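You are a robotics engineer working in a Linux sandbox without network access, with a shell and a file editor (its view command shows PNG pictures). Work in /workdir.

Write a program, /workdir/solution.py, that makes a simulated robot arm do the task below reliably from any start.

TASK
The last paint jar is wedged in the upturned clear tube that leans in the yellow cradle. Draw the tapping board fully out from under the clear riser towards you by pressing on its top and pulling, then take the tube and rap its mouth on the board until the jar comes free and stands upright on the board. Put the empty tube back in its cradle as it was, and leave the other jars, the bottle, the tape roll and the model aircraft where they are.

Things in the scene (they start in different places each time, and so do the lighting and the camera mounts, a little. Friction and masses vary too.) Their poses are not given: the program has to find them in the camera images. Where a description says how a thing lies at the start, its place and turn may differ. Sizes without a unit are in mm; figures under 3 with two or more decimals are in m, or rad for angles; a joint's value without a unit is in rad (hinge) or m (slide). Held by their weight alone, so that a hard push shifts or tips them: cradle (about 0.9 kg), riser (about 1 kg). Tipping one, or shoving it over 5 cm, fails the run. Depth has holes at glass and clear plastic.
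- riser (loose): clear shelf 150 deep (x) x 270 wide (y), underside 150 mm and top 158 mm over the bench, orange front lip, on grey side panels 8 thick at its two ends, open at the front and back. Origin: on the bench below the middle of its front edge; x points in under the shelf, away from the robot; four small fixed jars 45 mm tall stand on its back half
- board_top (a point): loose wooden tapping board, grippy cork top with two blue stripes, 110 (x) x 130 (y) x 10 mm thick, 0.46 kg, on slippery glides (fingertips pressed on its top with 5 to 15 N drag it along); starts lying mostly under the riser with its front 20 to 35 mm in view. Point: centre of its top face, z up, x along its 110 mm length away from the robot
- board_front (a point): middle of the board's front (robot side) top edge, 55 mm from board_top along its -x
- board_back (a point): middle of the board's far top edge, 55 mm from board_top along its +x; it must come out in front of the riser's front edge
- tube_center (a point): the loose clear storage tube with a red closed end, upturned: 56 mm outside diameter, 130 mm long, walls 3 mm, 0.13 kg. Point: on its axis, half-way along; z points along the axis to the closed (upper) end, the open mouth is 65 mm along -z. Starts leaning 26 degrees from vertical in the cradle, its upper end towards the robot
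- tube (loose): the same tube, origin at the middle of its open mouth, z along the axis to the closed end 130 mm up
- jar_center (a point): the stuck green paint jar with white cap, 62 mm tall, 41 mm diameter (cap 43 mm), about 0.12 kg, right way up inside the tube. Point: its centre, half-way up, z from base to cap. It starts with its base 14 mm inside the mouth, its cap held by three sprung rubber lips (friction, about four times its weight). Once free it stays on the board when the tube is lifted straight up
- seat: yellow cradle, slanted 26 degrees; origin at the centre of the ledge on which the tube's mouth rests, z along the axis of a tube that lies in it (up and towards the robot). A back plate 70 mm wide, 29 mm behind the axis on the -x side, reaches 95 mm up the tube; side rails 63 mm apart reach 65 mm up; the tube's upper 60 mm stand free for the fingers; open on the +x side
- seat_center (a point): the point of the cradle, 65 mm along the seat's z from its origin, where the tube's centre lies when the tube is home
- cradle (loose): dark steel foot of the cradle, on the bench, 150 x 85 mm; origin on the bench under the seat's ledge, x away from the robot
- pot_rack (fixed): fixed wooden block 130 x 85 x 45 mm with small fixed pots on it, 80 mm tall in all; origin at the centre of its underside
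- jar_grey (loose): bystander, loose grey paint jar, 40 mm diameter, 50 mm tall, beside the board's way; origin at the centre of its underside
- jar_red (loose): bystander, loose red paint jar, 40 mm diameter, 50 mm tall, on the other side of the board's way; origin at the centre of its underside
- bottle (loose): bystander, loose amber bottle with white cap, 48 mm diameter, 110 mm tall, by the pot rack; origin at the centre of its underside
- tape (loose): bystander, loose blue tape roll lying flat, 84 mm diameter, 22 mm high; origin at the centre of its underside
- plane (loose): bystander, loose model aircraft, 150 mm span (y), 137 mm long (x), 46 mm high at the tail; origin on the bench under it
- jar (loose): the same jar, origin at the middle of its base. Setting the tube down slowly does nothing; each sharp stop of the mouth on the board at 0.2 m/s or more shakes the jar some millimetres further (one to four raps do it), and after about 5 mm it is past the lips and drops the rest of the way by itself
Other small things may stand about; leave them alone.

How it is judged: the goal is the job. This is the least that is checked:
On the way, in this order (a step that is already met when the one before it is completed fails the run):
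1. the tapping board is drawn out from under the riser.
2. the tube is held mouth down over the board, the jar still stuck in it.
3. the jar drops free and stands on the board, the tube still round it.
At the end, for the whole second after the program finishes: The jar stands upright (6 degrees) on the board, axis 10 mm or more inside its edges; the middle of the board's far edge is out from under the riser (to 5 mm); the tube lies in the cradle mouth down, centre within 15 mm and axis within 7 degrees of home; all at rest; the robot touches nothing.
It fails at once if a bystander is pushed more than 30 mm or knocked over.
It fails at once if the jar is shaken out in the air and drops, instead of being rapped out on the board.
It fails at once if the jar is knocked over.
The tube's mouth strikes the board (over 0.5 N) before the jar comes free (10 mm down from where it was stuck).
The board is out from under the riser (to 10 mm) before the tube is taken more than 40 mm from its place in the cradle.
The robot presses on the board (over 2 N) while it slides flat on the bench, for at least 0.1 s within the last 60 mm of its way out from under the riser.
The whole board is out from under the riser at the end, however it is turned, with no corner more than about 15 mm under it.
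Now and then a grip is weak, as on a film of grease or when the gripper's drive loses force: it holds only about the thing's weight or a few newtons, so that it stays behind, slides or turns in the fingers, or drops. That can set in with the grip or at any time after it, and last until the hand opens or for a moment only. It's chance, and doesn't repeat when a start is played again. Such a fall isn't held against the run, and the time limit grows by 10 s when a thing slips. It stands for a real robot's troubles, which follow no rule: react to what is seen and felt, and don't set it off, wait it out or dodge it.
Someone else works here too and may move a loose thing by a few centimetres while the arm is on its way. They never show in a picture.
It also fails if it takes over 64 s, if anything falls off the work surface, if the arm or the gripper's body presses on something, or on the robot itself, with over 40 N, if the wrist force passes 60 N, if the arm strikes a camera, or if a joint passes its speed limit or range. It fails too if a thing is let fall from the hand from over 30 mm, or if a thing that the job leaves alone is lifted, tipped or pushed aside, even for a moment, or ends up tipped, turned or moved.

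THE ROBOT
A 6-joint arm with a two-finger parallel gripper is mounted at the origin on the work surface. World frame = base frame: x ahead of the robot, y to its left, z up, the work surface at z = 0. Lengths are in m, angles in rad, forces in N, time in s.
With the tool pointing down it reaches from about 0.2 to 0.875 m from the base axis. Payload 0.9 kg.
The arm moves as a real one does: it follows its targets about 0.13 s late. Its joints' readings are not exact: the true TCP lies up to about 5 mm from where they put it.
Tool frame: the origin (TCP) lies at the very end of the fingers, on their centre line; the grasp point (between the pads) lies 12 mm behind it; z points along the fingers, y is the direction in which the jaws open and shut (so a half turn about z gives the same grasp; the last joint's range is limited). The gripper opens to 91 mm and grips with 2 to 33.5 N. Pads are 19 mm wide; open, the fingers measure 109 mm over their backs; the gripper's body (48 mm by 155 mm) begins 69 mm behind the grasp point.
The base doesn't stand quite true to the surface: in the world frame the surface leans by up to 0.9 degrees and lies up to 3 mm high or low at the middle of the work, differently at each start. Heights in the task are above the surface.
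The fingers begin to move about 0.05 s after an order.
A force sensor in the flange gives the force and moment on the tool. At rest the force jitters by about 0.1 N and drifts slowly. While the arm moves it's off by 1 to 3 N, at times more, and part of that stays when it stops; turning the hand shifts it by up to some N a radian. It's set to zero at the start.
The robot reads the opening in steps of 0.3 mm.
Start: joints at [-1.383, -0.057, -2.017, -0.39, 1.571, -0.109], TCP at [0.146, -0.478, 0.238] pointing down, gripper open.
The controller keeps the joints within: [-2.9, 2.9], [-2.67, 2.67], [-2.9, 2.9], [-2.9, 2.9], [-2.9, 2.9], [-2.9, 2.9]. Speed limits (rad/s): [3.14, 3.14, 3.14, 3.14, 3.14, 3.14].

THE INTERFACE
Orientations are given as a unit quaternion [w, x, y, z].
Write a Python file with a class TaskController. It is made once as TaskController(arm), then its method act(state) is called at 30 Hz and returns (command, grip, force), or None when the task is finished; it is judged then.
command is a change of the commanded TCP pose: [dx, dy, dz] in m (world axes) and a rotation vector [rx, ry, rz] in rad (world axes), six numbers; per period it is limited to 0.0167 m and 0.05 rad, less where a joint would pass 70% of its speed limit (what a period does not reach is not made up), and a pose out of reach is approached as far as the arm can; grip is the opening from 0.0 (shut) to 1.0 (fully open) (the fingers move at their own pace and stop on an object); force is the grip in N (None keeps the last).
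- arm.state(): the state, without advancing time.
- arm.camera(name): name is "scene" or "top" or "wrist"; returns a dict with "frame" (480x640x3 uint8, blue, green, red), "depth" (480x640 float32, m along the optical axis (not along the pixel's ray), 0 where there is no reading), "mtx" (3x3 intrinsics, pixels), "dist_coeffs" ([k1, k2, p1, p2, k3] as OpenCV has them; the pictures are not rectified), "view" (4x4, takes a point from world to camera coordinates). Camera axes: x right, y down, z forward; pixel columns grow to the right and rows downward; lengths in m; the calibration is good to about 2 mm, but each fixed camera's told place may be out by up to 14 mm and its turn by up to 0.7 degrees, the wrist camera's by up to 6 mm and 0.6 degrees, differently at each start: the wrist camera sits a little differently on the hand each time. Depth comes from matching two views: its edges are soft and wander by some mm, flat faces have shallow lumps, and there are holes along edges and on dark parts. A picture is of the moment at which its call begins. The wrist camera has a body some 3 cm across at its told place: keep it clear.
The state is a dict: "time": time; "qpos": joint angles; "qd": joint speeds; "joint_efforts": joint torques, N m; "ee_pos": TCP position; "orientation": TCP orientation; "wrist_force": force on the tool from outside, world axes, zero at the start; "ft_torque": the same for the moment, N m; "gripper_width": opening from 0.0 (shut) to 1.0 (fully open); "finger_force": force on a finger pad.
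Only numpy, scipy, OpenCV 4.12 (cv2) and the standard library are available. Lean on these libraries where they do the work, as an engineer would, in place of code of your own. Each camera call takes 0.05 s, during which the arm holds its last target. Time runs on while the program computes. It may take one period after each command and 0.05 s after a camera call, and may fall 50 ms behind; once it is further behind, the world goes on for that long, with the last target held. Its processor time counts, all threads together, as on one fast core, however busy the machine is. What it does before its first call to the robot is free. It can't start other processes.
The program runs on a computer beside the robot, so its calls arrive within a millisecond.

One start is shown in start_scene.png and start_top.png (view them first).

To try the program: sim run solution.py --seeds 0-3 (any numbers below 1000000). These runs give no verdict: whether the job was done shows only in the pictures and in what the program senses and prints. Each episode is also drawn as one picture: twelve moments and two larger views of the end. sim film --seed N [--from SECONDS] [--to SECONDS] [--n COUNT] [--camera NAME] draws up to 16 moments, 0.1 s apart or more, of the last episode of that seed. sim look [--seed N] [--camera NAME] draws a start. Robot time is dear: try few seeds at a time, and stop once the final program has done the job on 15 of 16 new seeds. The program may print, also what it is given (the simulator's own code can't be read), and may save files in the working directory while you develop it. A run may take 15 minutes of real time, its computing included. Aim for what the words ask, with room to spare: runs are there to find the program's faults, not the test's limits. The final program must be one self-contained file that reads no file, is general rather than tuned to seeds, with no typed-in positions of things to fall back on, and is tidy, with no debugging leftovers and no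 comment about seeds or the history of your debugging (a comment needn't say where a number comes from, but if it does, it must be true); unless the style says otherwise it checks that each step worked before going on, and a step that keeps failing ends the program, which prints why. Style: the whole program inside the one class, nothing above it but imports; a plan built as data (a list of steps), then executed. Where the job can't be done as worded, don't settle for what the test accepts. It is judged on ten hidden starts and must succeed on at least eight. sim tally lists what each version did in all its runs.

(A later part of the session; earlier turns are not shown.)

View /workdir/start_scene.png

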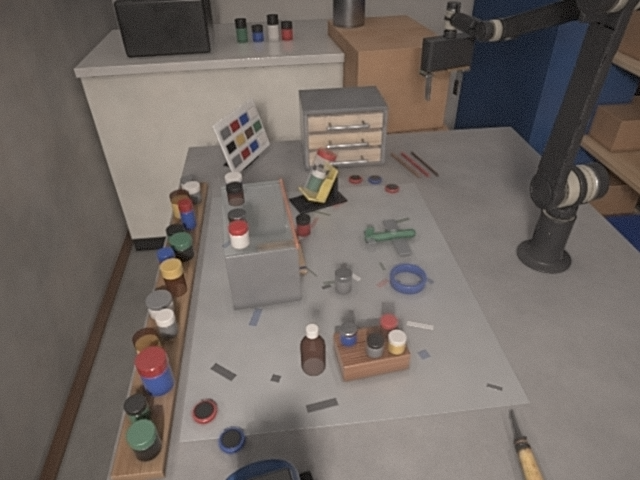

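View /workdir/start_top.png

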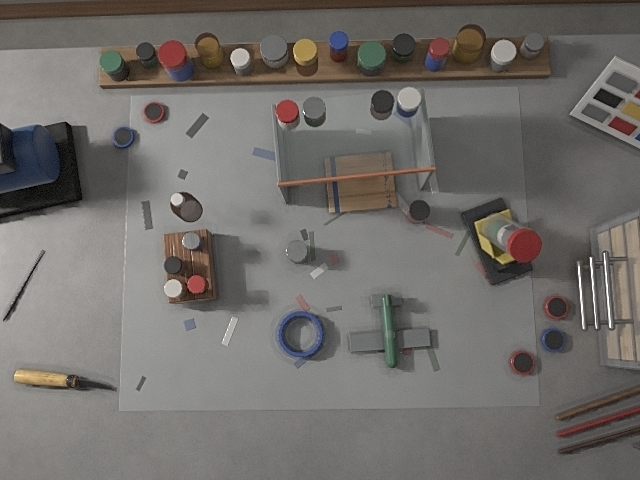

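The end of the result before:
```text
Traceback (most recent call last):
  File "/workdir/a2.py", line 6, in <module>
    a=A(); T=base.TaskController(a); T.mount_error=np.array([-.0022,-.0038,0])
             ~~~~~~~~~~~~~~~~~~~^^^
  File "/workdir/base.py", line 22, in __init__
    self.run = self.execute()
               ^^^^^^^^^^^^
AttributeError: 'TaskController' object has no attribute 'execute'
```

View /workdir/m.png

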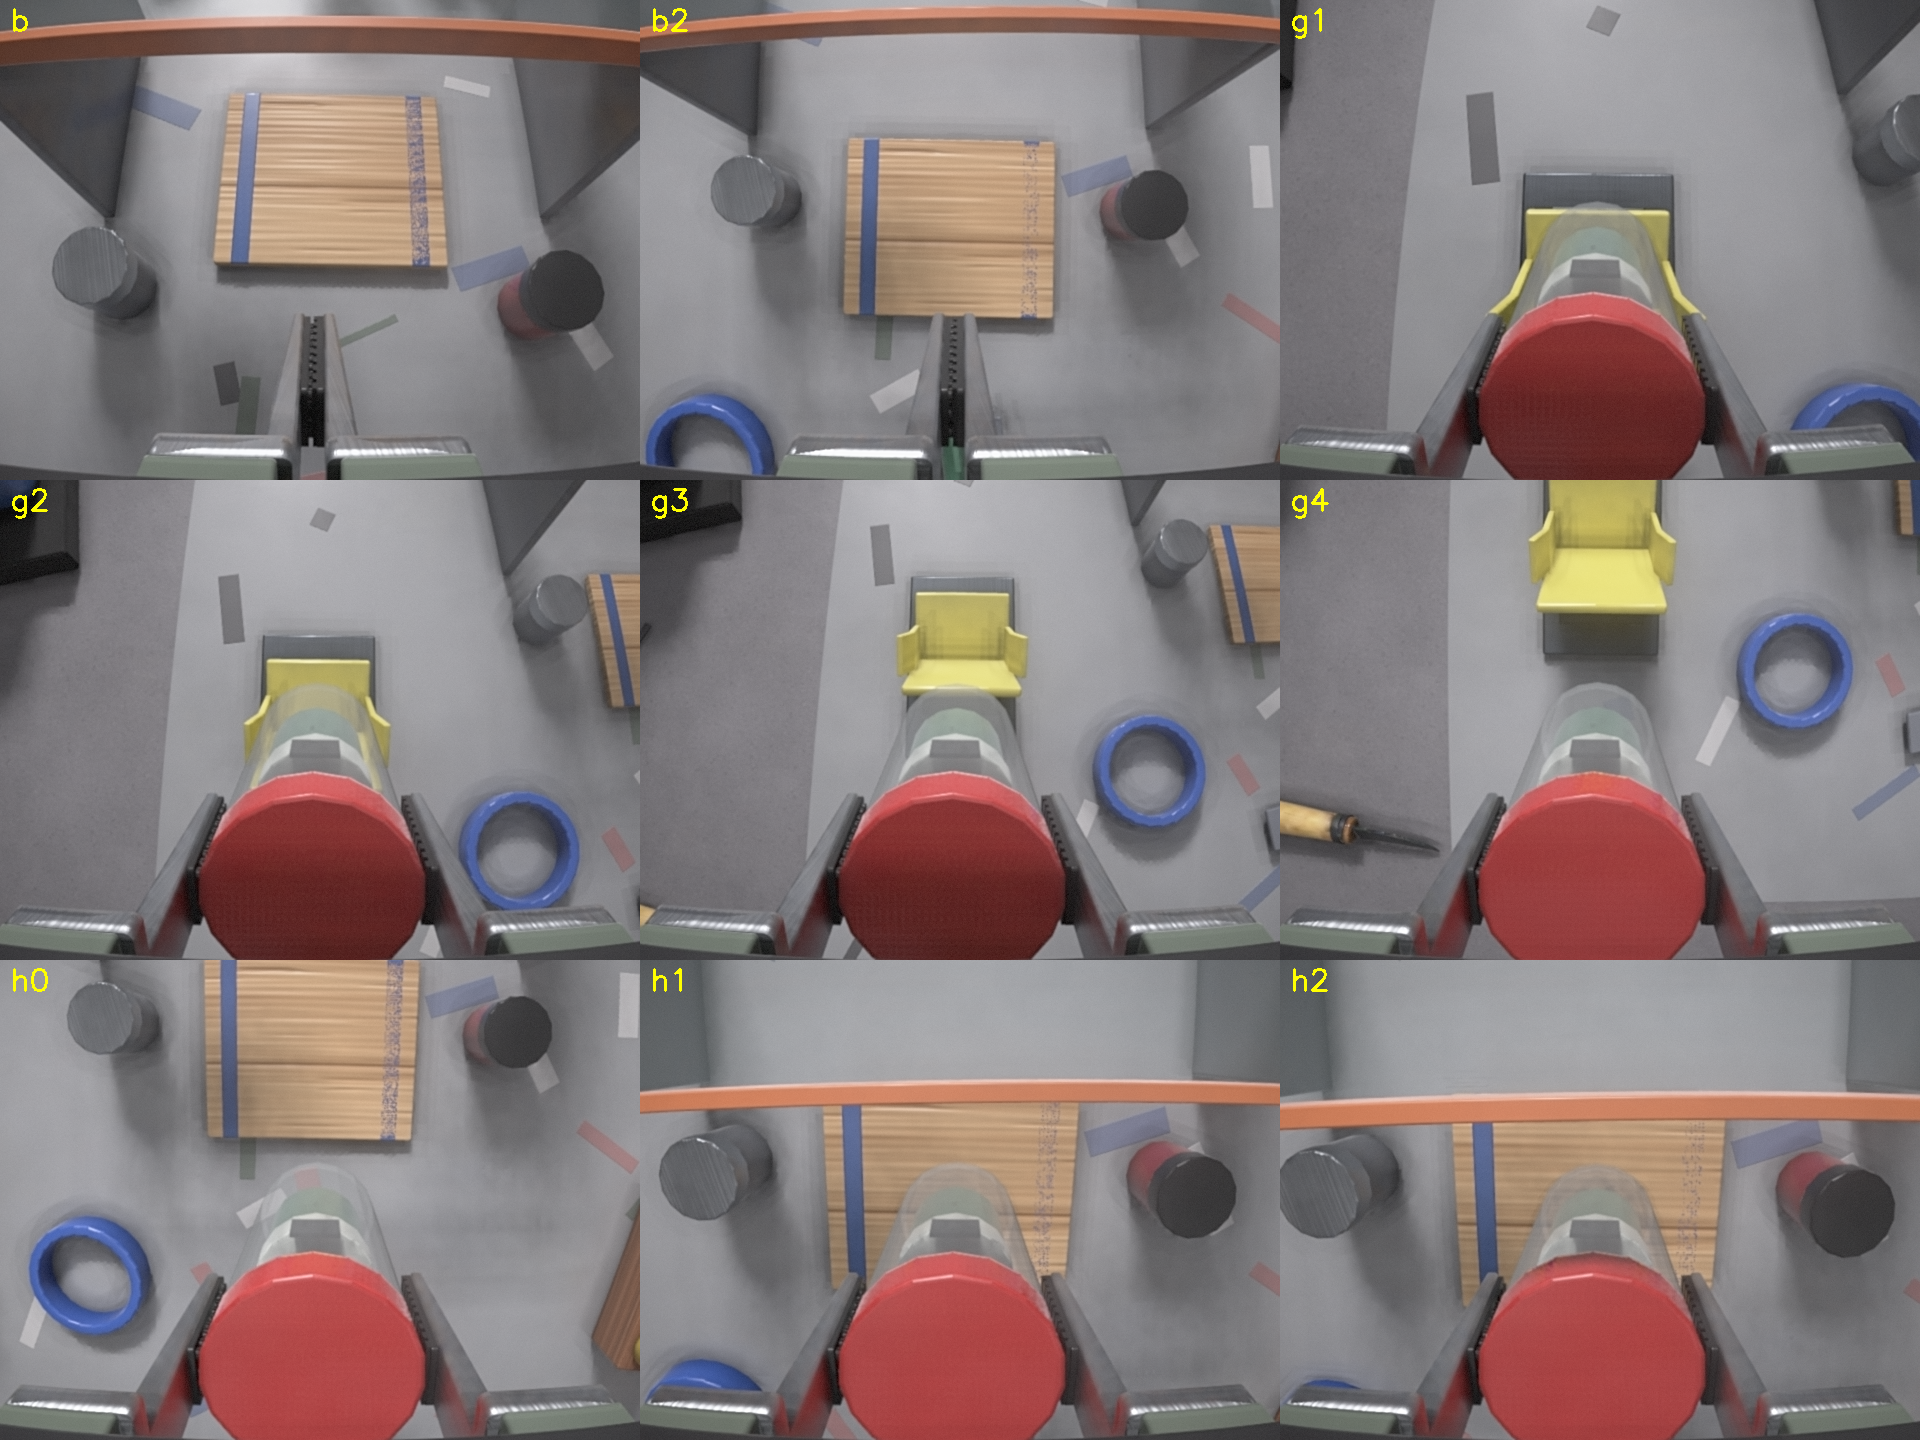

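```bash
cd /workdir; sed -i 's/^a=A(); /base.TaskController.execute=lambda s:None\na=A(); /' a2.py; python3 a2.py
```

View /workdir/m.png

```text
0.03285579100000002
0.004539531999999902
[0.4638 0.2781 0.1548] [-0.4321 -0.0166  0.9017] [-0.0089  0.0024  0.0079] 0.013925005000000046
origin h 0.033991010708911154
g1 [  1.1848  -0.1855 -45.6566] [ 0.0156 -0.0038 -0.9999] [-0.0084  0.0013  0.008 ]
g2 [  1.2317   0.0346 -45.6048] [ 0.0225 -0.0039 -0.9997] [-0.0081  0.0019  0.0076]
g3 [  0.8016  -0.1848 -45.6308] [ 0.0237 -0.0044 -0.9997] [-0.0087  0.0025  0.0078]
g4 [  1.1167  -0.2695 -45.6167] [ 0.0203 -0.0039 -0.9998] [-0.0081  0.0017  0.0077]
h0 [  0.7328  -0.2697 -45.5964] [ 0.0187 -0.0042 -0.9998] [-0.0093 -0.0027  0.0088]
h1 [  0.575   -0.2004 -45.5646] [ 0.0181 -0.0038 -0.9998] [-0.009  -0.0026  0.0088]
h2 [  0.8996  -0.119  -45.6852] [ 0.028  -0.0032 -0.9996] [-0.008  -0.0022  0.0082]
u0 [  1.0664  -0.3951 -45.5624] [ 0.0148 -0.004  -0.9999] [-0.0095 -0.0023  0.009 ]
r0 [  0.4284  -0.5259 -45.9929] [ 0.0147 -0.0133 -0.9998] [-0.0092 -0.0023  0.0089]
u1 [  0.4834  -0.551  -45.9705] [ 0.0151 -0.014  -0.9998] [-0.0092 -0.0024  0.0088]
r1 [  0.6126  -0.2324 -46.3313] [ 0.0196 -0.0024 -0.9998] [-0.0086 -0.0025  0.0086]
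u2 [  0.5451  -0.2579 -46.3446] [ 0.0149 -0.0025 -0.9999] [-0.0091 -0.0023  0.0087]
r2 [  0.8845  -0.5552 -46.5806] [ 0.0136 -0.0108 -0.9998] [-0.0092 -0.0026  0.0089]
u3 [  0.82    -0.6513 -46.5885] [ 0.0135 -0.0103 -0.9999] [-0.0091 -0.0025  0.0088]
```

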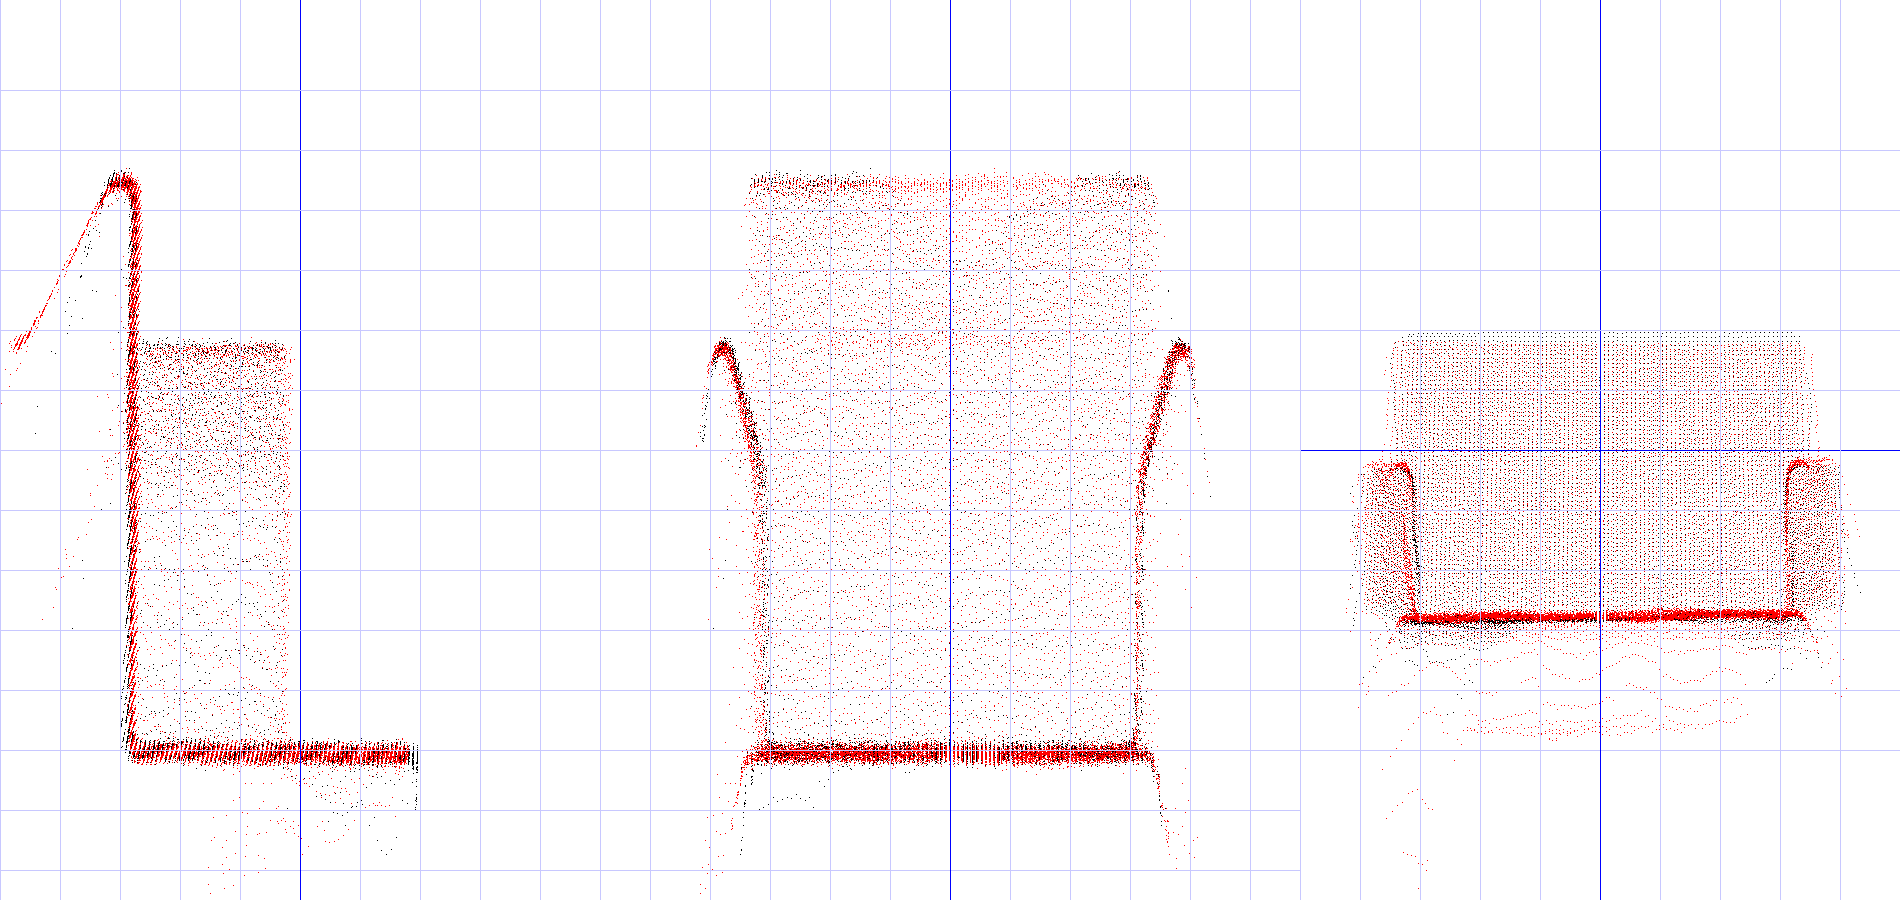

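```bash
cd /workdir; rm -f d/s*.pkl; cat > solution.py <<'E'
from collections import Counter, namedtuple
from types import SimpleNamespace

import cv2
import numpy as np
from scipy.ndimage import convolve1d
from scipy.optimize import least_squares
from scipy.spatial.transform import Rotation


class TaskController:
    """Draws the board out, raps the jar out of the tube onto it and puts the tube back.

    The plan is a list of steps. A step is a generator of TCP targets, one per control
    period, that checks its own result and raises Failed if it did not work.
    Lengths are in m, angles in rad, forces in N.
    """

    class Failed(Exception):
        """A step did not work; the message says why."""

    Step = namedtuple("Step", "name action needed resume_at")

    DT = 1 / 30
    TRIES = 4
    X, Y, Z = np.eye(3)

    BOARD = np.array([0.110, 0.130, 0.010])
    LIP_HEIGHT = 0.152
    TUBE_LENGTH, TUBE_RADIUS = 0.130, 0.028
    JAR_HEIGHT, JAR_RADIUS = 0.062, 0.0205
    SEAT_SLANT, SEAT_HEIGHT = np.radians(26), 0.034

    OPENING = 0.091
    PAD_HALF_WIDTH = 0.0088
    CAMERA_AHEAD, CAMERA_BEHIND = 0.077, 0.150  # the wrist camera's place from the TCP
    CAMERA_CLEARANCE = 0.034  # camera centre to the riser's lip, horizontally

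    PRESS_FORCE = 9.0
    GRIP_FORCE = 28.0
    GRIP_DEPTH = 0.046  # fingertips below the tube's closed end
    RAP_HEIGHT = 0.038
    CARRY_HEIGHT = 0.135  # of the tube's mouth; clears the cradle

    def __init__(self, arm):
        self.arm = arm
        self.state = None
        self.pos = self.rot = None  # commanded TCP pose
        self.grip = 1.0
        self.rays = {}
        self.mount_error = np.zeros(3)
        self.force_log = []
        self.force_offset = np.zeros(3)
        self.force_zero = np.zeros(3)

        self.lip = self.board = self.seat = self.tube = None
        self.held = None  # the tube's pose in the tool frame while it is gripped
        self.over_board = False
        self.jar_free = False

        always = lambda: True
        self.plan = [
            self.Step("survey", self.survey, always, "survey"),
            self.Step("draw board", self.draw_board, always, "draw board"),
            self.Step("take tube", self.take_tube, lambda: self.held is None, "take tube"),
            self.Step("carry to board", self.carry_to_board,
                      lambda: not (self.over_board or self.jar_free), "take tube"),
            self.Step("rap", self.rap, lambda: not self.jar_free, "take tube"),
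            self.Step("lift off jar", self.lift_off_jar, lambda: self.over_board, "take tube"),
            self.Step("return tube", self.return_tube, always, "take tube"),
        ]
        self.targets = self.execute()

    def act(self, state):
        self.state = state
        if self.pos is None:
            self.resync()
        target = next(self.targets, None)
        if target is None:
            return None
        pos, rot = target
        command = np.r_[pos - self.pos, (rot * self.rot.inv()).as_rotvec()]
        self.pos, self.rot = pos, rot
        return command, self.grip, self.GRIP_FORCE

    def execute(self):
        names = [step.name for step in self.plan]
        failures = Counter()
        index = 0
        while index < len(self.plan):
            step = self.plan[index]
            try:
                if step.needed():
                    yield from step.action()
                index += 1
            except self.Failed as reason:
                failures[step.name] += 1
                print(f"{self.state['time']:.1f} s: '{step.name}' failed: {reason}")
                if failures[step.name] == self.TRIES:
                    print(f"Stopping: '{step.name}' failed {self.TRIES} times.")
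                    return
                index = names.index(step.resume_at)
                yield from self.wait(0.1)
        print(f"{self.state['time']:.1f} s: done; the jar stands on the board and the tube is home.")

    # ------------------------------------------------------------------ steps

    def survey(self):
        """Calibrates the wrist camera on the fingers and finds the riser and the tube from above."""
        self.calibrate_wrist_camera()
        top = self.picture("top")
        self.lip = self.find_lip(top)
        self.tube = self.find_tube(top)
        if self.tube is None:
            raise self.Failed("the tube's red end is not in view")
        self.seat = self.frame(self.tube.pos, self.heading(-self.tube.z), self.SEAT_SLANT)

        view = self.board_view()
        start, end = np.arctan2(self.pos[1], self.pos[0]), np.arctan2(view[0][1], view[0][0])
        bearing, reach = (start + end) / 2, np.hypot(*self.pos[:2])
        halfway = np.array([reach * np.cos(bearing), reach * np.sin(bearing), 0.27])
        yield from self.move((halfway, self.hand(bearing, 0.1)), view, speed=0.42)

    def draw_board(self):
        """Presses the shut fingertips on the board's front strip and pulls it clear of the riser."""
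        self.grip = 1.0
        yield from self.move(self.board_view())
        pic = self.picture("wrist")
        self.lip, self.board = self.find_lip(pic), self.find_board(pic)
        if self.board_gap() > 0.004:
            return
        obstacles = self.find_obstacles(pic)

        self.grip = 0.0
        for _ in range(3):
            aimed = self.board
            spot = aimed.pos - (self.BOARD[0] / 2 - 0.015) * aimed.x
            yield from self.move((spot + 0.018 * self.Z, self.pressing_hand(spot)), speed=0.25)
            self.board = self.find_board(self.picture("wrist"))
            if np.linalg.norm(self.board.pos - aimed.pos) < 0.006:
                break
        else:
            raise self.Failed("the board does not stay put")
        pull = self.plan_pull(obstacles)

        self.fit_force_offset()
        if not (yield from self.creep(-self.Z, 0.03, 0.025, 3.0)):
            raise self.Failed("the fingertips did not meet the board")
        yield from self.drag(spot, pull)

        yield from self.move((self.pos + 0.04 * self.Z, self.rot),
                             (self.lip.pos - 0.11 * self.lip.x + 0.17 * self.Z, self.hand(self.lip.yaw, 0.3)))
        self.grip = 1.0
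        pic = self.picture("wrist")
        self.lip, self.board = self.find_lip(pic), self.find_board(pic)
        if self.board_gap() < 0.002:
            raise self.Failed("the board is still partly under the riser")

    def take_tube(self):
        """Grips the tube's upper end along its axis, wherever it leans or stands, and raises it a little."""
        self.grip = 1.0
        pos, rot = self.grasp_pose(self.tube, -0.075)
        rise = np.r_[self.pos[:2], max(self.pos[2], pos[2] - 0.02)]
        yield from self.move((rise, self.rot), (pos, rot), speed=0.35)
        self.tube = self.look_for_tube()
        for _ in range(3):
            aimed = self.tube
            yield from self.move(self.grasp_pose(aimed, -0.018))
            self.tube = self.look_for_tube()
            if np.linalg.norm(self.closed_end(self.tube) - self.closed_end(aimed)) < 0.005:
                break
        else:
            raise self.Failed("the tube does not stay put")
        if self.tube.z[2] < np.cos(self.SEAT_SLANT / 2) and not self.jar_free:
            self.seat = self.frame(self.tube.pos, self.heading(-self.tube.z), self.SEAT_SLANT)
        offset = self.board.rot.inv().apply(self.tube.pos - self.board.pos)
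        self.over_board = bool(np.all(np.abs(offset) < [0.035, 0.045, 0.01]))

        self.resync()
        yield from self.move(self.grasp_pose(self.tube, self.GRIP_DEPTH), speed=0.14, guard=10.0)
        self.grip = 0.0
        yield from self.wait(0.55)
        self.check_grip(self.picture("wrist"))
        yield from self.move((self.pos + 0.025 * self.Z, self.rot), speed=0.1)
        yield from self.regrip_if_slipped(self.picture("wrist"), 0.025)

    def carry_to_board(self):
        """Brings the tube upright over the middle of the board."""
        clear = self.pos + (self.CARRY_HEIGHT - self.tube.pos[2]) * self.Z
        view = self.frame(self.board.pos - 0.045 * self.board.x + 0.075 * self.Z, self.lip.yaw)
        pos, rot = self.carrying(view)
        away = clear + 0.35 * np.r_[(pos - clear)[:2], 0]
        yield from self.move((clear, self.rot), (away, self.blend(self.rot, rot, 0.35)), (pos, rot))
        pic = self.picture("wrist")
        self.check_grip(pic)
        self.board = self.find_board(pic)
        self.resync()
        yield from self.move(self.over_board_pose(self.RAP_HEIGHT), speed=0.2)
        self.over_board = True

    def rap(self):
        """Raps the mouth on the board until the jar stays behind when the tube is raised."""
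        for _ in range(7):
            yield from self.move(self.over_board_pose(self.RAP_HEIGHT), speed=0.1)
            pic = self.picture("wrist")
            yield from self.regrip_if_slipped(pic)
            if not self.jar_in_tube(pic):
                self.jar_free = True
                return
            self.resync()
            rest, rot = self.over_board_pose(-0.001)
            # The arm lags, so the target dives below the board and is back as the mouth lands.
            for height in (0.024, 0.009, -0.006, -0.021, -0.015, 0.0):
                yield rest + height * self.Z, rot
            yield from self.wait(0.5)
            self.check_grip(self.picture("wrist"))
        raise self.Failed("the jar is still stuck")

    def lift_off_jar(self):
        """Raises the tube straight up and checks that the jar stands on the board."""
        rise = self.board.pos[2] + self.JAR_HEIGHT + 0.025 - self.tube.pos[2]
        yield from self.move((self.pos + rise * self.Z, self.rot), speed=0.12, settle=0.1)
        self.check_grip(self.picture("wrist"))
        self.over_board = False
        yield from self.move((self.pos - 0.06 * self.board.x + 0.02 * self.Z, self.rot), settle=0.15)
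        pic = self.picture("wrist")
        self.check_grip(pic)
        if not self.jar_on_board(pic):
            self.jar_free = False
            raise self.Failed("no jar stands on the board")

    def return_tube(self):
        """Finds the cradle afresh, slides the tube down into it, lets go and checks that it is home."""
        view = self.frame(self.seat.pos - 0.085 * self.flat(self.seat.x), self.seat.yaw, self.SEAT_SLANT)
        view.pos[2] = self.CARRY_HEIGHT + 0.015
        pos, rot = self.carrying(view)
        high = np.r_[self.pos[:2] + 0.3 * (pos - self.pos)[:2], pos[2]]
        yield from self.move((high, self.blend(self.rot, rot, 0.3)), (pos, rot))
        for attempt in range(4):
            pic = self.picture("wrist")
            self.check_grip(pic)
            aimed, self.seat = self.seat, self.find_seat(pic)
            if attempt and np.linalg.norm(self.seat.pos - aimed.pos) < 0.005:
                break
            yield from self.move(self.seating_pose(0.008, 0.108), speed=0.2)
        else:
            raise self.Failed("the cradle does not stay put")

        self.resync()
        yield from self.move(self.seating_pose(0.005, 0.07), self.seating_pose(0.001, 0.007), speed=0.12, guard=8.0)
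        self.check_grip(self.picture("wrist"))
        if not (yield from self.creep(-self.seat.z, 0.016, 0.02, 2.5)):
            raise self.Failed("the mouth did not meet the ledge")
        self.grip, self.held = 1.0, None
        yield from self.wait(0.4)
        yield from self.move((self.pos + 0.09 * self.seat.z, self.rot), speed=0.2)

        self.tube = self.look_for_tube()
        off = np.linalg.norm(self.closed_end(self.tube) - self.closed_end(self.seat))
        if off > 0.010 or self.tube.z @ self.seat.z < np.cos(np.radians(5)):
            raise self.Failed("the tube does not lie properly in the cradle")

    # ------------------------------------------------------------------ the board

    def board_view(self):
        return self.lip.pos - 0.12 * self.lip.x + 0.18 * self.Z, self.hand(self.lip.yaw, 0.5)

    def board_gap(self):
        """How far the board's hindmost corner lies in front of the riser."""
        corners = self.board.pos + self.board.rot.apply(self.BOARD / 2 * [[1, 1, 0], [1, -1, 0]])
        return np.min((self.lip.pos - corners) @ self.lip.x)

    def pressing_tilt(self, spot):
        """The lean of the hand that keeps the wrist camera off the riser with the fingertips at spot."""
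        excess = (spot - self.lip.pos) @ self.lip.x + self.CAMERA_CLEARANCE
        sine = np.clip(excess / np.hypot(self.CAMERA_AHEAD, self.CAMERA_BEHIND), -1, 1)
        return max(np.arctan2(self.CAMERA_AHEAD, self.CAMERA_BEHIND) + np.arcsin(sine), 0.15)

    def pressing_hand(self, spot):
        return self.hand(self.lip.yaw, self.pressing_tilt(spot))

    def plan_pull(self, obstacles):
        """The displacement that gets the board out while keeping it away from the things around."""
        local = self.board.rot.inv().apply(obstacles - self.board.pos)[:, :2]
        options = []
        for spare in (0.016, 0.012, 0.008):
            for swerve in np.radians(np.arange(-20, 21, 5)):
                way = -np.array([np.cos(swerve), np.sin(swerve), 0])
                length = (spare - self.board_gap()) / -(self.board.rot.apply(way) @ self.lip.x)
                stations = np.linspace(0.3, 1, 4)[:, None, None] * length * way[:2]
                outside = np.maximum(np.abs(local - stations) - self.BOARD[:2] / 2, 0)
                room = np.linalg.norm(outside, axis=-1).min(initial=0.015)
                options.append((room + 0.5 * spare - 0.01 * abs(swerve), room, length * way))
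        _, room, pull = max(options, key=lambda option: option[0])
        if room < 0.002:
            raise self.Failed("something stands in the board's way")
        return self.board.rot.apply(pull)

    def drag(self, spot, pull):
        """Pulls at a regulated downward force, bringing the hand upright as it leaves the riser."""
        start, sink = self.pos, 0.0
        steps = int(np.linalg.norm(pull) / (0.07 * self.DT)) + 1
        for share in np.r_[np.zeros(6), np.linspace(0, 1, steps + 1), np.ones(6)]:
            sink += 4e-5 * np.clip(self.PRESS_FORCE - self.force()[2], -8, 8)
            here = spot + share * pull
            roll = self.PAD_HALF_WIDTH * (np.sin(self.pressing_tilt(spot)) - np.sin(self.pressing_tilt(here)))
            yield start + share * pull - (sink + roll) * self.Z, self.pressing_hand(here)

    # ------------------------------------------------------------------ the tube

    def closed_end(self, tube):
        return tube.pos + self.TUBE_LENGTH * tube.z

    def grasp_pose(self, tube, depth):
        """The hand along the tube's axis, fingertips depth below its closed end."""
        leaning = tube.z[2] < np.cos(self.SEAT_SLANT / 2)
        yaw = self.heading(-tube.z) if leaning else self.lip.yaw
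        return self.closed_end(tube) - depth * tube.z, self.turn(self.Z, tube.z) * self.hand(yaw, 0)

    def carrying(self, goal):
        """The TCP pose that puts the held tube's mouth and axis at those of the frame goal."""
        rot = goal.rot * self.hand(0, 0)
        rot = self.turn(rot.apply(self.held.z), goal.z) * rot
        return goal.pos - rot.apply(self.held.pos), rot

    def over_board_pose(self, height):
        rot = self.turn(self.Z, self.board.z) * Rotation.from_euler("z", self.lip.yaw)
        return self.carrying(self.pose(self.board.pos + height * self.Z, rot))

    def seating_pose(self, out, up):
        return self.carrying(self.pose(self.seat.pos + out * self.seat.x + up * self.seat.z, self.seat.rot))

    def look_for_tube(self):
        tube = self.find_tube(self.picture("wrist"))
        if tube is None:
            raise self.Failed("the tube's red end is not in view")
        return tube

    def check_grip(self, pic):
        """Measures the tube's pose in the hand; fails, with the hand opening, if it is not there."""
        tube = self.find_tube(pic)
        self.tube = tube or self.tube
        if tube is None or abs(self.state["gripper_width"] * self.OPENING - 2 * self.TUBE_RADIUS) > 0.005:
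            self.grip, self.held = 1.0, None
            raise self.Failed("the tube is not in the hand")
        pos, rot = self.tcp()
        self.held = self.pose(rot.inv().apply(tube.pos - pos), rot.inv() * tube.rot)

    def regrip_if_slipped(self, pic, drop=0.0):
        """If the tube has shifted in the fingers, sets it down where it came from and lets go."""
        self.check_grip(pic)
        depth = -self.closed_end(self.held)[2]
        if abs(depth - self.GRIP_DEPTH) < 0.008 and -self.held.z[2] > np.cos(np.radians(6)):
            return
        self.zero_force()
        yield from self.creep(-self.Z, 0.06, 0.04, 3.0)
        self.grip, self.held = 1.0, None
        yield from self.wait(0.4)
        self.tube = self.find_tube(self.picture("wrist")) or self.tube
        raise self.Failed("the tube slipped in the fingers")

    # ------------------------------------------------------------------ vision

    def picture(self, name):
        """A picture as HSV colours, world points and their heights over the bench plane fitted to it."""
        shot = self.arm.camera(name)
        if name not in self.rays:
            grid = np.mgrid[:640, :480].T.astype(np.float32).reshape(-1, 1, 2)
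            flat = cv2.undistortPoints(grid, shot["mtx"], np.asarray(shot["dist_coeffs"], float))
            self.rays[name] = np.dstack([flat.reshape(480, 640, 2), np.ones((480, 640), np.float32)])
        camera = np.linalg.inv(shot["view"])
        if name == "wrist":
            camera[:3, 3] -= self.tcp()[1].apply(self.mount_error)
        points = cv2.transform(self.rays[name] * shot["depth"][..., None], camera[:3])
        valid = shot["depth"] > 0
        hue, sat, _ = cv2.split(cv2.cvtColor(shot["frame"], cv2.COLOR_BGR2HSV))

        bench = points[::8, ::8][(valid & (sat < 60) & (np.abs(points[..., 2]) < 0.04))[::8, ::8]].astype(float)
        if len(bench) < 100:
            raise self.Failed("the bench is not in view")
        design = np.c_[bench[:, :2], np.ones(len(bench))]
        plane = np.array([0, 0, np.median(bench[:, 2])])
        for band in (0.008, 0.005, 0.003, 0.002):
            near = np.abs(bench[:, 2] - design @ plane) < band
            plane = np.linalg.lstsq(design[near], bench[near, 2], rcond=None)[0]
        normal = np.array([-plane[0], -plane[1], 1])
        return SimpleNamespace(bgr=shot["frame"], hue=hue, sat=sat, points=points, valid=valid, camera=camera,
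                               rays=self.rays[name], normal=normal, level=plane[2],
                               height=points @ np.float32(normal) - np.float32(plane[2]))

    @staticmethod
    def blobs(mask, least):
        """The connected parts of mask with at least so many pixels, largest first."""
        _, labels, stats, _ = cv2.connectedComponentsWithStats(mask.astype(np.uint8))
        areas = stats[1:, cv2.CC_STAT_AREA]
        return (labels == i + 1 for i in np.argsort(-areas) if areas[i] >= least)

    @staticmethod
    def solid(mask):
        """The mask without pinholes and without the thin fringes that depth has along edges."""
        closed = cv2.morphologyEx(mask.astype(np.uint8), cv2.MORPH_CLOSE, np.ones((3, 3)))
        return mask & (cv2.morphologyEx(closed, cv2.MORPH_OPEN, np.ones((5, 5))) > 0)

    def calibrate_wrist_camera(self):
        """The open pads are at a known place on the hand, which shows how the camera is shifted on it."""
        pic = self.picture("wrist")
        pos, rot = self.tcp()
        seen = rot.inv().apply(pic.points[pic.valid & (pic.height > pos[2] - 0.03)] - pos)
        pads = seen[(np.abs(seen[:, 2] + 0.026) < 0.012) & (np.abs(seen[:, 0]) < 0.02) & (np.abs(seen[:, 1]) < 0.07)]
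        sides = [pads[pads[:, 1] > 0], pads[pads[:, 1] < 0]]
        if min(map(len, sides)) < 100:
            raise self.Failed("the fingers are not in view")
        ahead = np.percentile(pads[:, 0], 85)
        middle = np.mean([np.median(side[side[:, 0] < ahead - 0.003, 1]) for side in sides])
        self.mount_error += [ahead - self.PAD_HALF_WIDTH, middle, 0]

    def find_lip(self, pic):
        """The riser's frame: on the bench under the middle of what is seen of its lip, x inwards."""
        orange = pic.valid & (pic.hue > 5) & (pic.hue < 19) & (pic.sat > 80)
        points = pic.points[orange & (np.abs(pic.height - self.LIP_HEIGHT) < 0.025)]
        if len(points) < 60:
            raise self.Failed("the riser's lip is not in view")
        near = points[np.linalg.norm(points - np.median(points, axis=0), axis=1) < 0.17]
        dx, dy, x, y = cv2.fitLine(near[:, :2], cv2.DIST_HUBER, 0.005, 0.001, 0.001).ravel()
        lip = self.frame([x, y, 0], self.heading(np.sign(dy) * np.array([dy, -dx])))
        local = lip.rot.inv().apply(near - lip.pos)
        local = local[np.abs(local[:, 0]) < 0.012]
        lip.pos += np.percentile(local[:, 0], 15) * lip.x + np.percentile(local[:, 1], [2, 98]).mean() * lip.y
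        return lip

    def find_board(self, pic):
        """The frame of the board's top, from its front edge and its two sides."""
        cork = (pic.hue > 6) & (pic.hue < 26) & (pic.sat > 45)
        for blob in self.blobs(self.solid(pic.valid & (np.abs(pic.height - self.BOARD[2]) < 0.004)), 2000):
            points = pic.points[self.solid(blob & cork)]
            if len(points) < 1500:
                continue
            angle = np.radians(cv2.minAreaRect(1000 * points[:, :2])[2])
            yaw = self.lip.yaw + (angle - self.lip.yaw + np.pi / 4) % (np.pi / 2) - np.pi / 4
            rot = self.turn(self.Z, pic.normal) * Rotation.from_euler("z", yaw)
            local = points @ rot.as_matrix()
            low, high = np.percentile(local, [0.2, 99.8], axis=0)
            if abs(high[1] - low[1] - self.BOARD[1]) < 0.012:
                centre = [low[0] + self.BOARD[0] / 2, (low[1] + high[1]) / 2, np.median(local[:, 2])]
                return self.pose(rot.apply(centre), rot)
        raise self.Failed("the board is not in view")

    def find_obstacles(self, pic):
        """Points of the things that stand on the bench around the board."""
        points = pic.points[::3, ::3][self.solid(pic.valid & (pic.height > 0.007) & (pic.height < 0.09))[::3, ::3]]
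        local = self.board.rot.inv().apply(points - self.board.pos)
        return points[np.any(np.abs(local[:, :2]) > self.BOARD[:2] / 2 + 0.006, axis=1)]

    def find_tube(self, pic):
        """The tube's frame, origin at the mouth, from the flat face of its red end; None if not seen."""
        red = pic.valid & ((pic.hue < 6) | (pic.hue > 170)) & (pic.sat > 100) & (pic.height > 0.105)
        for blob in self.blobs(red, 300):
            face = pic.points[blob].astype(float)
            face = face[::1 + len(face) // 6000]
            for _ in range(6):
                mean = face.mean(axis=0)
                axes = np.linalg.eigh(np.cov(face.T))[1].T
                gap = np.abs((face - mean) @ axes[0])
                face = face[gap < 3 * np.median(gap)]
            centre, radius = cv2.minEnclosingCircle(np.float32(1000 * (face - mean) @ axes[1:].T))
            if abs(radius / 1000 - self.TUBE_RADIUS) < 0.004:
                axis = axes[0] * np.sign(axes[0] @ (pic.camera[:3, 3] - mean))
                end = mean + np.array(centre) @ axes[1:] / 1000
                return self.pose(end - self.TUBE_LENGTH * axis, self.turn(self.Z, axis))
        return None

    def find_seat(self, pic):
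        """The seat's frame, from its ledge, back plate and flared rails fitted to the yellow points."""
        yellow = pic.valid & (pic.hue > 21) & (pic.hue < 38) & (pic.sat > 80) & (pic.height > 0.015)
        points = pic.points[self.solid(yellow)].astype(float)
        points = points[np.linalg.norm(points - self.seat.pos, axis=1) < 0.15]
        if len(points) < 500:
            raise self.Failed("the cradle is not in view")
        points = points[::1 + len(points) // 1200]
        level = self.turn(self.Z, pic.normal)

        def seat_at(x, y, yaw):
            z = pic.level + self.SEAT_HEIGHT - pic.normal[:2] @ [x, y]
            seat = self.frame([x, y, z], yaw, self.SEAT_SLANT)
            seat.rot = level * seat.rot
            return seat

        def misfit(guess):
            seat = seat_at(*guess)
            x, y, z = ((points - seat.pos) @ seat.rot.as_matrix()).T
            beside = np.maximum(np.abs(y) - 0.035, 0)
            rail = np.abs(y) - 0.0315 - 0.28 * np.maximum(z - 0.045, 0)
            return np.min([np.hypot(z, beside), np.hypot(x + 0.0285, beside), np.hypot(rail, np.maximum(x, 0))], axis=0)

        ledge = points[np.abs(points @ pic.normal - pic.level - self.SEAT_HEIGHT) < 0.008]
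        guess = np.r_[np.median(ledge if len(ledge) else points, axis=0)[:2], self.seat.yaw]
        for scale in (0.006, 0.0015):
            guess = least_squares(misfit, guess, loss="cauchy", f_scale=scale, x_scale=[0.01, 0.01, 0.2],
                                  max_nfev=15).x
        if np.median(misfit(guess)) > 0.002:
            raise self.Failed("the yellow shape does not fit the cradle")
        seat = seat_at(*guess)
        return self.pose(seat.pos, seat.rot)

    def jar_level(self, pic):
        """How far above the tube's mouth the middle of the jar's green side is seen; None if it is not."""
        rays = pic.rays[::2, ::2] @ pic.camera[:3, :3].T
        eye = pic.camera[:3, 3] - self.tube.pos
        facing = eye - (eye @ self.tube.z) * self.tube.z
        facing /= np.linalg.norm(facing)
        with np.errstate(divide="ignore", invalid="ignore"):
            hits = eye + rays * ((self.JAR_RADIUS - eye @ facing) / (rays @ facing))[..., None]
        level, across = hits @ self.tube.z, hits @ np.cross(self.tube.z, facing)
        strip = (np.abs(across) < 0.009) & (level > -0.09) & (level < 0.085)
        blue, green, red = cv2.blur(pic.bgr, (3, 3))[::2, ::2][strip].astype(float).T
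        greenness = (green - (red + blue) / 2) / (green + 1)
        peak = np.percentile(greenness, 95)
        if peak < np.median(greenness) + 0.02:
            return None
        return np.median(level[strip][greenness > (peak + np.median(greenness)) / 2])

    def jar_in_tube(self, pic):
        """With the tube raised, a stuck jar's side shows above the mouth and a free one's below it."""
        level = self.jar_level(pic)
        if level is None:
            raise self.Failed("the jar is not to be seen through the tube")
        return level > 0.016

    def jar_on_board(self, pic):
        """Whether the jar's white cap shows at its full height over the board."""
        cap = self.solid(pic.valid & (pic.sat < 60) & (np.abs(pic.height - self.BOARD[2] - self.JAR_HEIGHT) < 0.005))
        local = self.board.rot.inv().apply(pic.points[cap] - self.board.pos)
        return np.sum(np.all(np.abs(local[:, :2]) < self.BOARD[:2] / 2, axis=1)) > 500

    # ------------------------------------------------------------------ motion and force

    def tcp(self):
        return np.array(self.state["ee_pos"]), Rotation.from_quat(self.state["orientation"], scalar_first=True)

    def resync(self):
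        """At rest and free of contact: takes the measured pose as the commanded one, cancelling sag."""
        self.pos, self.rot = self.tcp()

    def wait(self, seconds):
        for _ in range(round(seconds / self.DT)):
            yield self.pos, self.rot

    def move(self, *waypoints, speed=0.3, settle=0.25, guard=None):
        """Goes smoothly through (position, rotation) waypoints; backs off if the force passes guard."""
        start, base = self.pos, self.rot
        knots = np.array([np.r_[start, 0, 0, 0]] + [np.r_[p, (r * base.inv()).as_rotvec()] for p, r in waypoints])
        legs = np.diff(knots, axis=0)
        seconds = np.maximum(np.linalg.norm(legs[:, :3], axis=1) / speed, np.linalg.norm(legs[:, 3:], axis=1) / 1.0)
        if seconds.sum() < 0.005:
            return
        times = np.r_[0, np.cumsum(seconds)]
        window = np.hanning(13)[1:-1]
        pad = len(window) // 2
        clock = self.DT * np.arange(1 - pad, np.ceil(times[-1] / self.DT) + pad + 1)
        path = np.column_stack([np.interp(clock, times, column) for column in knots.T])
        path = convolve1d(path, window / window.sum(), axis=0, mode="nearest")
        self.zero_force()
        for point in np.vstack([path, np.tile(knots[-1], (round(settle / self.DT), 1))]):
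            yield point[:3], Rotation.from_rotvec(point[3:]) * base
            if self.lip is not None and self.board is None:
                self.force_log.append((self.tcp()[1].as_matrix(), np.array(self.state["wrist_force"])))
            if guard and np.linalg.norm(self.force()) > guard:
                yield from self.move((start, base), speed=speed)
                raise self.Failed("something is in the way")

    def creep(self, direction, distance, speed, force):
        """Advances until pushed back with the given force; returns whether that happened."""
        self.zero_force()
        for _ in range(int(distance / (speed * self.DT))):
            yield self.pos + speed * self.DT * direction, self.rot
            if -self.force() @ direction > force:
                yield self.pos - 0.1 * speed * direction, self.rot
                return True
        return False

    def force(self):
        """The wrist force since zero_force, less the sensor's offset, which turns with the hand."""
        return self.state["wrist_force"] - self.tcp()[1].apply(self.force_offset) - self.force_zero

    def zero_force(self):
        self.force_zero = self.force_zero + self.force()

    def fit_force_offset(self):
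        """Fits the sensor's offset to the readings logged in free motion."""
        design = np.vstack([np.c_[rot, np.eye(3)] for rot, _ in self.force_log])
        readings = np.concatenate([force for _, force in self.force_log])
        prior = 0.1 * np.eye(3, 6)
        self.force_offset = np.linalg.lstsq(np.vstack([design, prior]), np.r_[readings, 0, 0, 0], rcond=None)[0][:3]

    # ------------------------------------------------------------------ geometry

    @staticmethod
    def pose(pos, rot):
        x, y, z = rot.as_matrix().T
        return SimpleNamespace(pos=np.array(pos, float), rot=rot, x=x, y=y, z=z, yaw=np.arctan2(x[1], x[0]))

    def frame(self, pos, yaw, lean=0.0):
        """A frame with x along the heading yaw and z leaning back from it."""
        return self.pose(pos, Rotation.from_euler("ZY", [yaw, -lean]))

    @staticmethod
    def hand(yaw, lean):
        """The hand pointing down, its camera side along the heading yaw and its body leaning back."""
        return Rotation.from_euler("ZYX", [yaw, -lean, np.pi])

    @staticmethod
    def turn(source, goal):
        """The shortest rotation from one direction to another."""
        return Rotation.align_vectors([goal], [source])[0]

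    @staticmethod
    def blend(first, second, share):
        return (second * first.inv()) ** share * first

    @staticmethod
    def heading(vector):
        return np.arctan2(vector[1], vector[0])

    @staticmethod
    def flat(vector):
        return np.r_[vector[:2], 0] / np.hypot(*vector[:2])
E
cat > devtail.py <<'E'


import pickle, os
np.set_printoptions(precision=4,suppress=True,linewidth=170)
Base=TaskController
class Spy:
    def __init__(s,arm): s.arm=arm; s.n=0; s.id=None; s.owner=None
    def camera(s,name):
        c=s.arm.camera(name); o=s.owner
        if s.id is None:
            s.id=str(int(abs(o.state['ee_pos'][0])*1e7)%100000); os.makedirs(f'/workdir/d/{s.id}',exist_ok=True); print('ID',s.id)
        if SAVE: pickle.dump(dict(c,st=o.state,me=o.mount_error.copy()),open(f"/workdir/d/{s.id}/{o.state['time']:05.2f}_{name}.pkl",'wb'))
        return c
SAVE=True
class TaskController(Base):
    def __init__(s,arm):
        s.log=[]; spy=Spy(arm); spy.owner=s
        super().__init__(spy)
        def wrap(st):
            def f():
                s.p('>>',st.name); yield from st.action()
            return st._replace(action=f)
        s.plan=[wrap(x) for x in s.plan]
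    def p(s,*a): print(f"{s.state['time']:.2f}",*a)
    def act(s,st):
        r=super().act(st); s.log.append(dict(st,cp=s.pos,F=s.force()))
        if r is None or len(s.log)%300==0: pickle.dump(s.log,open(f'/workdir/d/{s.arm.id}/log.pk','wb'))
        return r
    def calibrate_wrist_camera(s):
        super().calibrate_wrist_camera(); s.p('mount',s.mount_error*1000)
    def find_board(s,pic):
        b=super().find_board(pic); o=s.board; s.board=b; s.p('board',(b.pos*1000).round(1),round(b.yaw,3),'gap',round(s.board_gap()*1000,1)); s.board=o; return b
    def find_seat(s,pic):
        b=super().find_seat(pic); s.p('seat',(b.pos*1000).round(1),round(b.yaw,3),'was',(s.seat.pos*1000).round(1),round(s.seat.yaw,3)); return b
    def look_for_tube(s,*a):
        b=super().look_for_tube(*a); s.p('tube',(b.pos*1000).round(1),b.z.round(3)); return b
    def check_grip(s,pic):
        r=super().check_grip(pic); s.p('held',(s.closed_end(s.held)*1000).round(1),s.held.z[:2].round(3),round(s.state['finger_force'],1)); return r
    def jar_level(s,pic):
        b=super().jar_level(pic); s.p('jar',b); return b
    def plan_pull(s,ob):
        b=super().plan_pull(ob); l=s.board.rot.inv().apply(ob-s.board.pos-b)[:,:2]
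        s.p('pull',(b*1000).round(1),'room',round(1000*np.linalg.norm(np.maximum(abs(l)-s.BOARD[:2]/2,0),axis=1).min(initial=1),1)); return b
    def drag(s,*a):
        F=[]
        for x in super().drag(*a): F.append(s.force()[2]); yield x
        s.p('drag F',np.percentile(F[6:],[0,50,100]).round(1))
E
cat > go.sh <<'E'
#!/bin/bash
cd /workdir; cat solution.py devtail.py $2 > dev.py; sim run dev.py --seeds $1
E
chmod +x go.sh; ./go.sh 0-2
```

```text
seed 0: ran (28.2 s)
  peaks (forces smoothed over 0.04 s; joint_speed as a share of its limit): {'wrist_N': 15.37, 'joint_speed': 0.66}
  printed:
    0.00 >> survey
    ID 66095
    0.00 mount [-2.4697  2.1528  0.    ]
    2.23 >> draw board
    2.23 board [650.6  -9.4  17.5] -0.094 gap -80.7
    3.62 board [649.8 -10.3  17.1] -0.092 gap -90.7
    3.62 pull [-110.5  -18.9   -0.8] room 8.0
    6.60 drag F [ 4.8  8.2 10.2]
    7.77 board [542.5 -26.1  17. ] -0.065 gap 11.6
    7.77 >> take tube
    9.45 tube [ 484.8 -345.6   38. ] [-0.415  0.138  0.899]
    10.30 tube [ 484.6 -346.5   38.1] [-0.415  0.139  0.899]
    11.98 held [  0.1   0.4 -46.2] [0.001 0.002] 11.8
    12.90 held [-10.2   2.4 -23.4] [ 0.001 -0.003] 3.2
    14.8 s: 'take tube' failed: the tube slipped in the fingers
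    15.00 >> take tube
    16.13 tube [ 438.9 -328.4  172.8] [-0.397  0.126  0.909]
    17.08 tube [ 415.4 -321.6  261.7] [-0.385  0.123  0.915]
    18.07 tube [ 393.5 -315.2  351.5] [-0.375  0.119  0.919]
    19.05 tube [ 372.5 -309.4  442. ] [-0.363  0.117  0.924]
    19.1 s: 'take tube' failed: the tube does not stay put
    19.20 >> take tube
    20.30 tube [ 332.5 -298.2  585.9] [-0.356  0.116  0.927]
    21.28 tube [ 314.4 -291.9  677.3] [-0.346  0.113  0.931]
    22.27 tube [ 295.9 -287.   769.6] [-0.336  0.112  0.935]
    23.25 tube [ 280.3 -271.1  790.7] [-0.347  0.14   0.927]
    23.2 s: 'take tube' failed: the tube does not stay put
    23.40 >> take tube
    24.30 tube [ 246.1 -237.4  812.7] [-0.372  0.198  0.907]
    25.15 tube [ 228.6 -209.7  782.6] [-0.387  0.253  0.887]
    26.00 tube [ 208.6 -177.9  751.2] [-0.397  0.309  0.864]
    26.85 tube [ 186.2 -142.   717.9] [-0.398  0.362  0.843]
    26.9 s: 'take tube' failed: the tube does not stay put
    Stopping: 'take tube' failed 4 times.
seed 1: ran (26.55 s)
  peaks (forces smoothed over 0.04 s; joint_speed as a share of its limit): {'wrist_N': 8.58, 'joint_speed': 0.38}
  printed:
    0.00 >> survey
    ID 46346
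    0.00 mount [-1.742 -3.911  0.   ]
    2.33 >> draw board
    2.33 board [672.8   1.6  11.7] 0.118 gap -84.1
    3.75 board [672.9   2.1  11.8] 0.117 gap -79.9
    3.75 pull [-95.3 -11.2   0.9] room 28.5
    6.43 drag F [5.  7.6 9.5]
    7.60 board [579.6  -6.8  12.8] 0.108 gap 13.1
    7.60 >> take tube
    9.28 tube [519.6 280.2  37.4] [-0.433 -0.017  0.901]
    10.13 tube [519.1 279.8  37.3] [-0.43  -0.015  0.903]
    11.78 held [  0.7   0.3 -46.4] [-0.001 -0.001] 28.0
    12.70 held [  0.3   0.2 -46.4] [0.002 0.001] 28.0
    12.70 >> carry to board
    14.62 held [  0.7   0.2 -46.4] [-0.001 -0.   ] 28.0
    14.62 board [581.1  -6.5  12.9] 0.111 gap 11.9
    15.60 >> rap
    15.60 held [  0.7   0.1 -46.4] [-0.003 -0.   ] 28.0
    15.60 jar 0.04489902141641998
    16.35 held [  2.5  -0.1 -48.3] [-0.    -0.008] 28.0
    17.40 held [  1.2  -1.5 -48.3] [ 0.002 -0.008] 28.0
    17.40 jar -0.010995992767186921
    17.40 >> lift off jar
    18.32 held [  2.   -0.2 -48.3] [ 0.003 -0.01 ] 28.0
    19.07 held [  2.   -0.2 -48.4] [ 0.004 -0.009] 28.0
    19.07 >> return tube
    20.78 held [  1.4  -1.6 -48.4] [ 0.002 -0.009] 28.0
    20.78 seat [521.  280.3  37.8] 0.034 was [519.1 279.8  37.3] 0.035
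    21.70 held [  1.8  -0.2 -48.4] [ 0.002 -0.009] 28.0
    21.70 seat [522.  280.1  37.7] 0.034 was [521.  280.3  37.8] 0.034
    23.22 held [  1.9  -0.3 -48.4] [ 0.003 -0.008] 28.0
    25.20 tube [519.8 280.7  37.3] [-0.428 -0.016  0.904]
    25.2 s: done; the jar stands on the board and the tube is home.
seed 2: ran (21.3 s)
  peaks (forces smoothed over 0.04 s; joint_speed as a share of its limit): {'wrist_N': 11.41, 'joint_speed': 0.39}
  printed:
    0.00 >> survey
    ID 68988
    0.00 mount [-3.7099  0.9212  0.    ]
    2.37 >> draw board
    2.37 board [661.6  38.5  13.9] -0.212 gap -77.7
    3.75 board [661.2  39.6  13.2] -0.222 gap -90.9
    3.75 pull [-107.1    5.1   -1. ] room 18.5
    6.57 drag F [ 3.   7.6 10.5]
    7.73 board [556.6  41.1  12.9] -0.202 gap 14.2
    7.73 >> take tube
    9.38 tube [ 527.5 -279.8   33.1] [-0.427  0.108  0.898]
    10.23 tube [ 528.  -278.6   33. ] [-0.43   0.106  0.897]
    11.92 held [  1.2   0.3 -46.4] [-0.001 -0.001] 28.0
    12.83 held [  0.8   0.2 -46.3] [ 0.002 -0.001] 28.0
    12.83 >> carry to board
    14.85 held [  0.9   0.3 -46.3] [ 0.001 -0.001] 28.0
    14.85 board [557.4  40.3  12.9] -0.203 gap 13.6
    15.80 >> rap
    15.80 held [  0.8   0.4 -46.3] [-0.001 -0.002] 28.0
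    15.80 jar 0.04777469471178279
    16.55 held [  1.6   0.3 -48.3] [ 0.004 -0.003] 28.0
    17.60 held [  2.4  -1.3 -48.3] [ 0.003 -0.002] 28.0
    17.60 jar None
    17.6 s: 'rap' failed: the jar is not to be seen through the tube
    17.75 >> rap
    18.38 held [  1.7  -0.  -48.3] [ 0.002 -0.002] 28.0
    18.38 jar None
    18.4 s: 'rap' failed: the jar is not to be seen through the tube
    18.53 >> rap
    19.17 held [  2.3  -1.4 -48.3] [ 0.001 -0.002] 28.0
    19.17 jar None
    19.2 s: 'rap' failed: the jar is not to be seen through the tube
    19.32 >> rap
    19.95 held [  2.    0.3 -48.3] [ 0.002 -0.002] 28.0
    19.95 jar None
    19.9 s: 'rap' failed: the jar is not to be seen through the tube
    Stopping: 'rap' failed 4 times.
seed 0 drawn, picture: /workdir/pics/film_8_0.png
seed 1 drawn, picture: /workdir/pics/film_8_1.png
seed 2 drawn, picture: /workdir/pics/film_8_2.png
3 run
```

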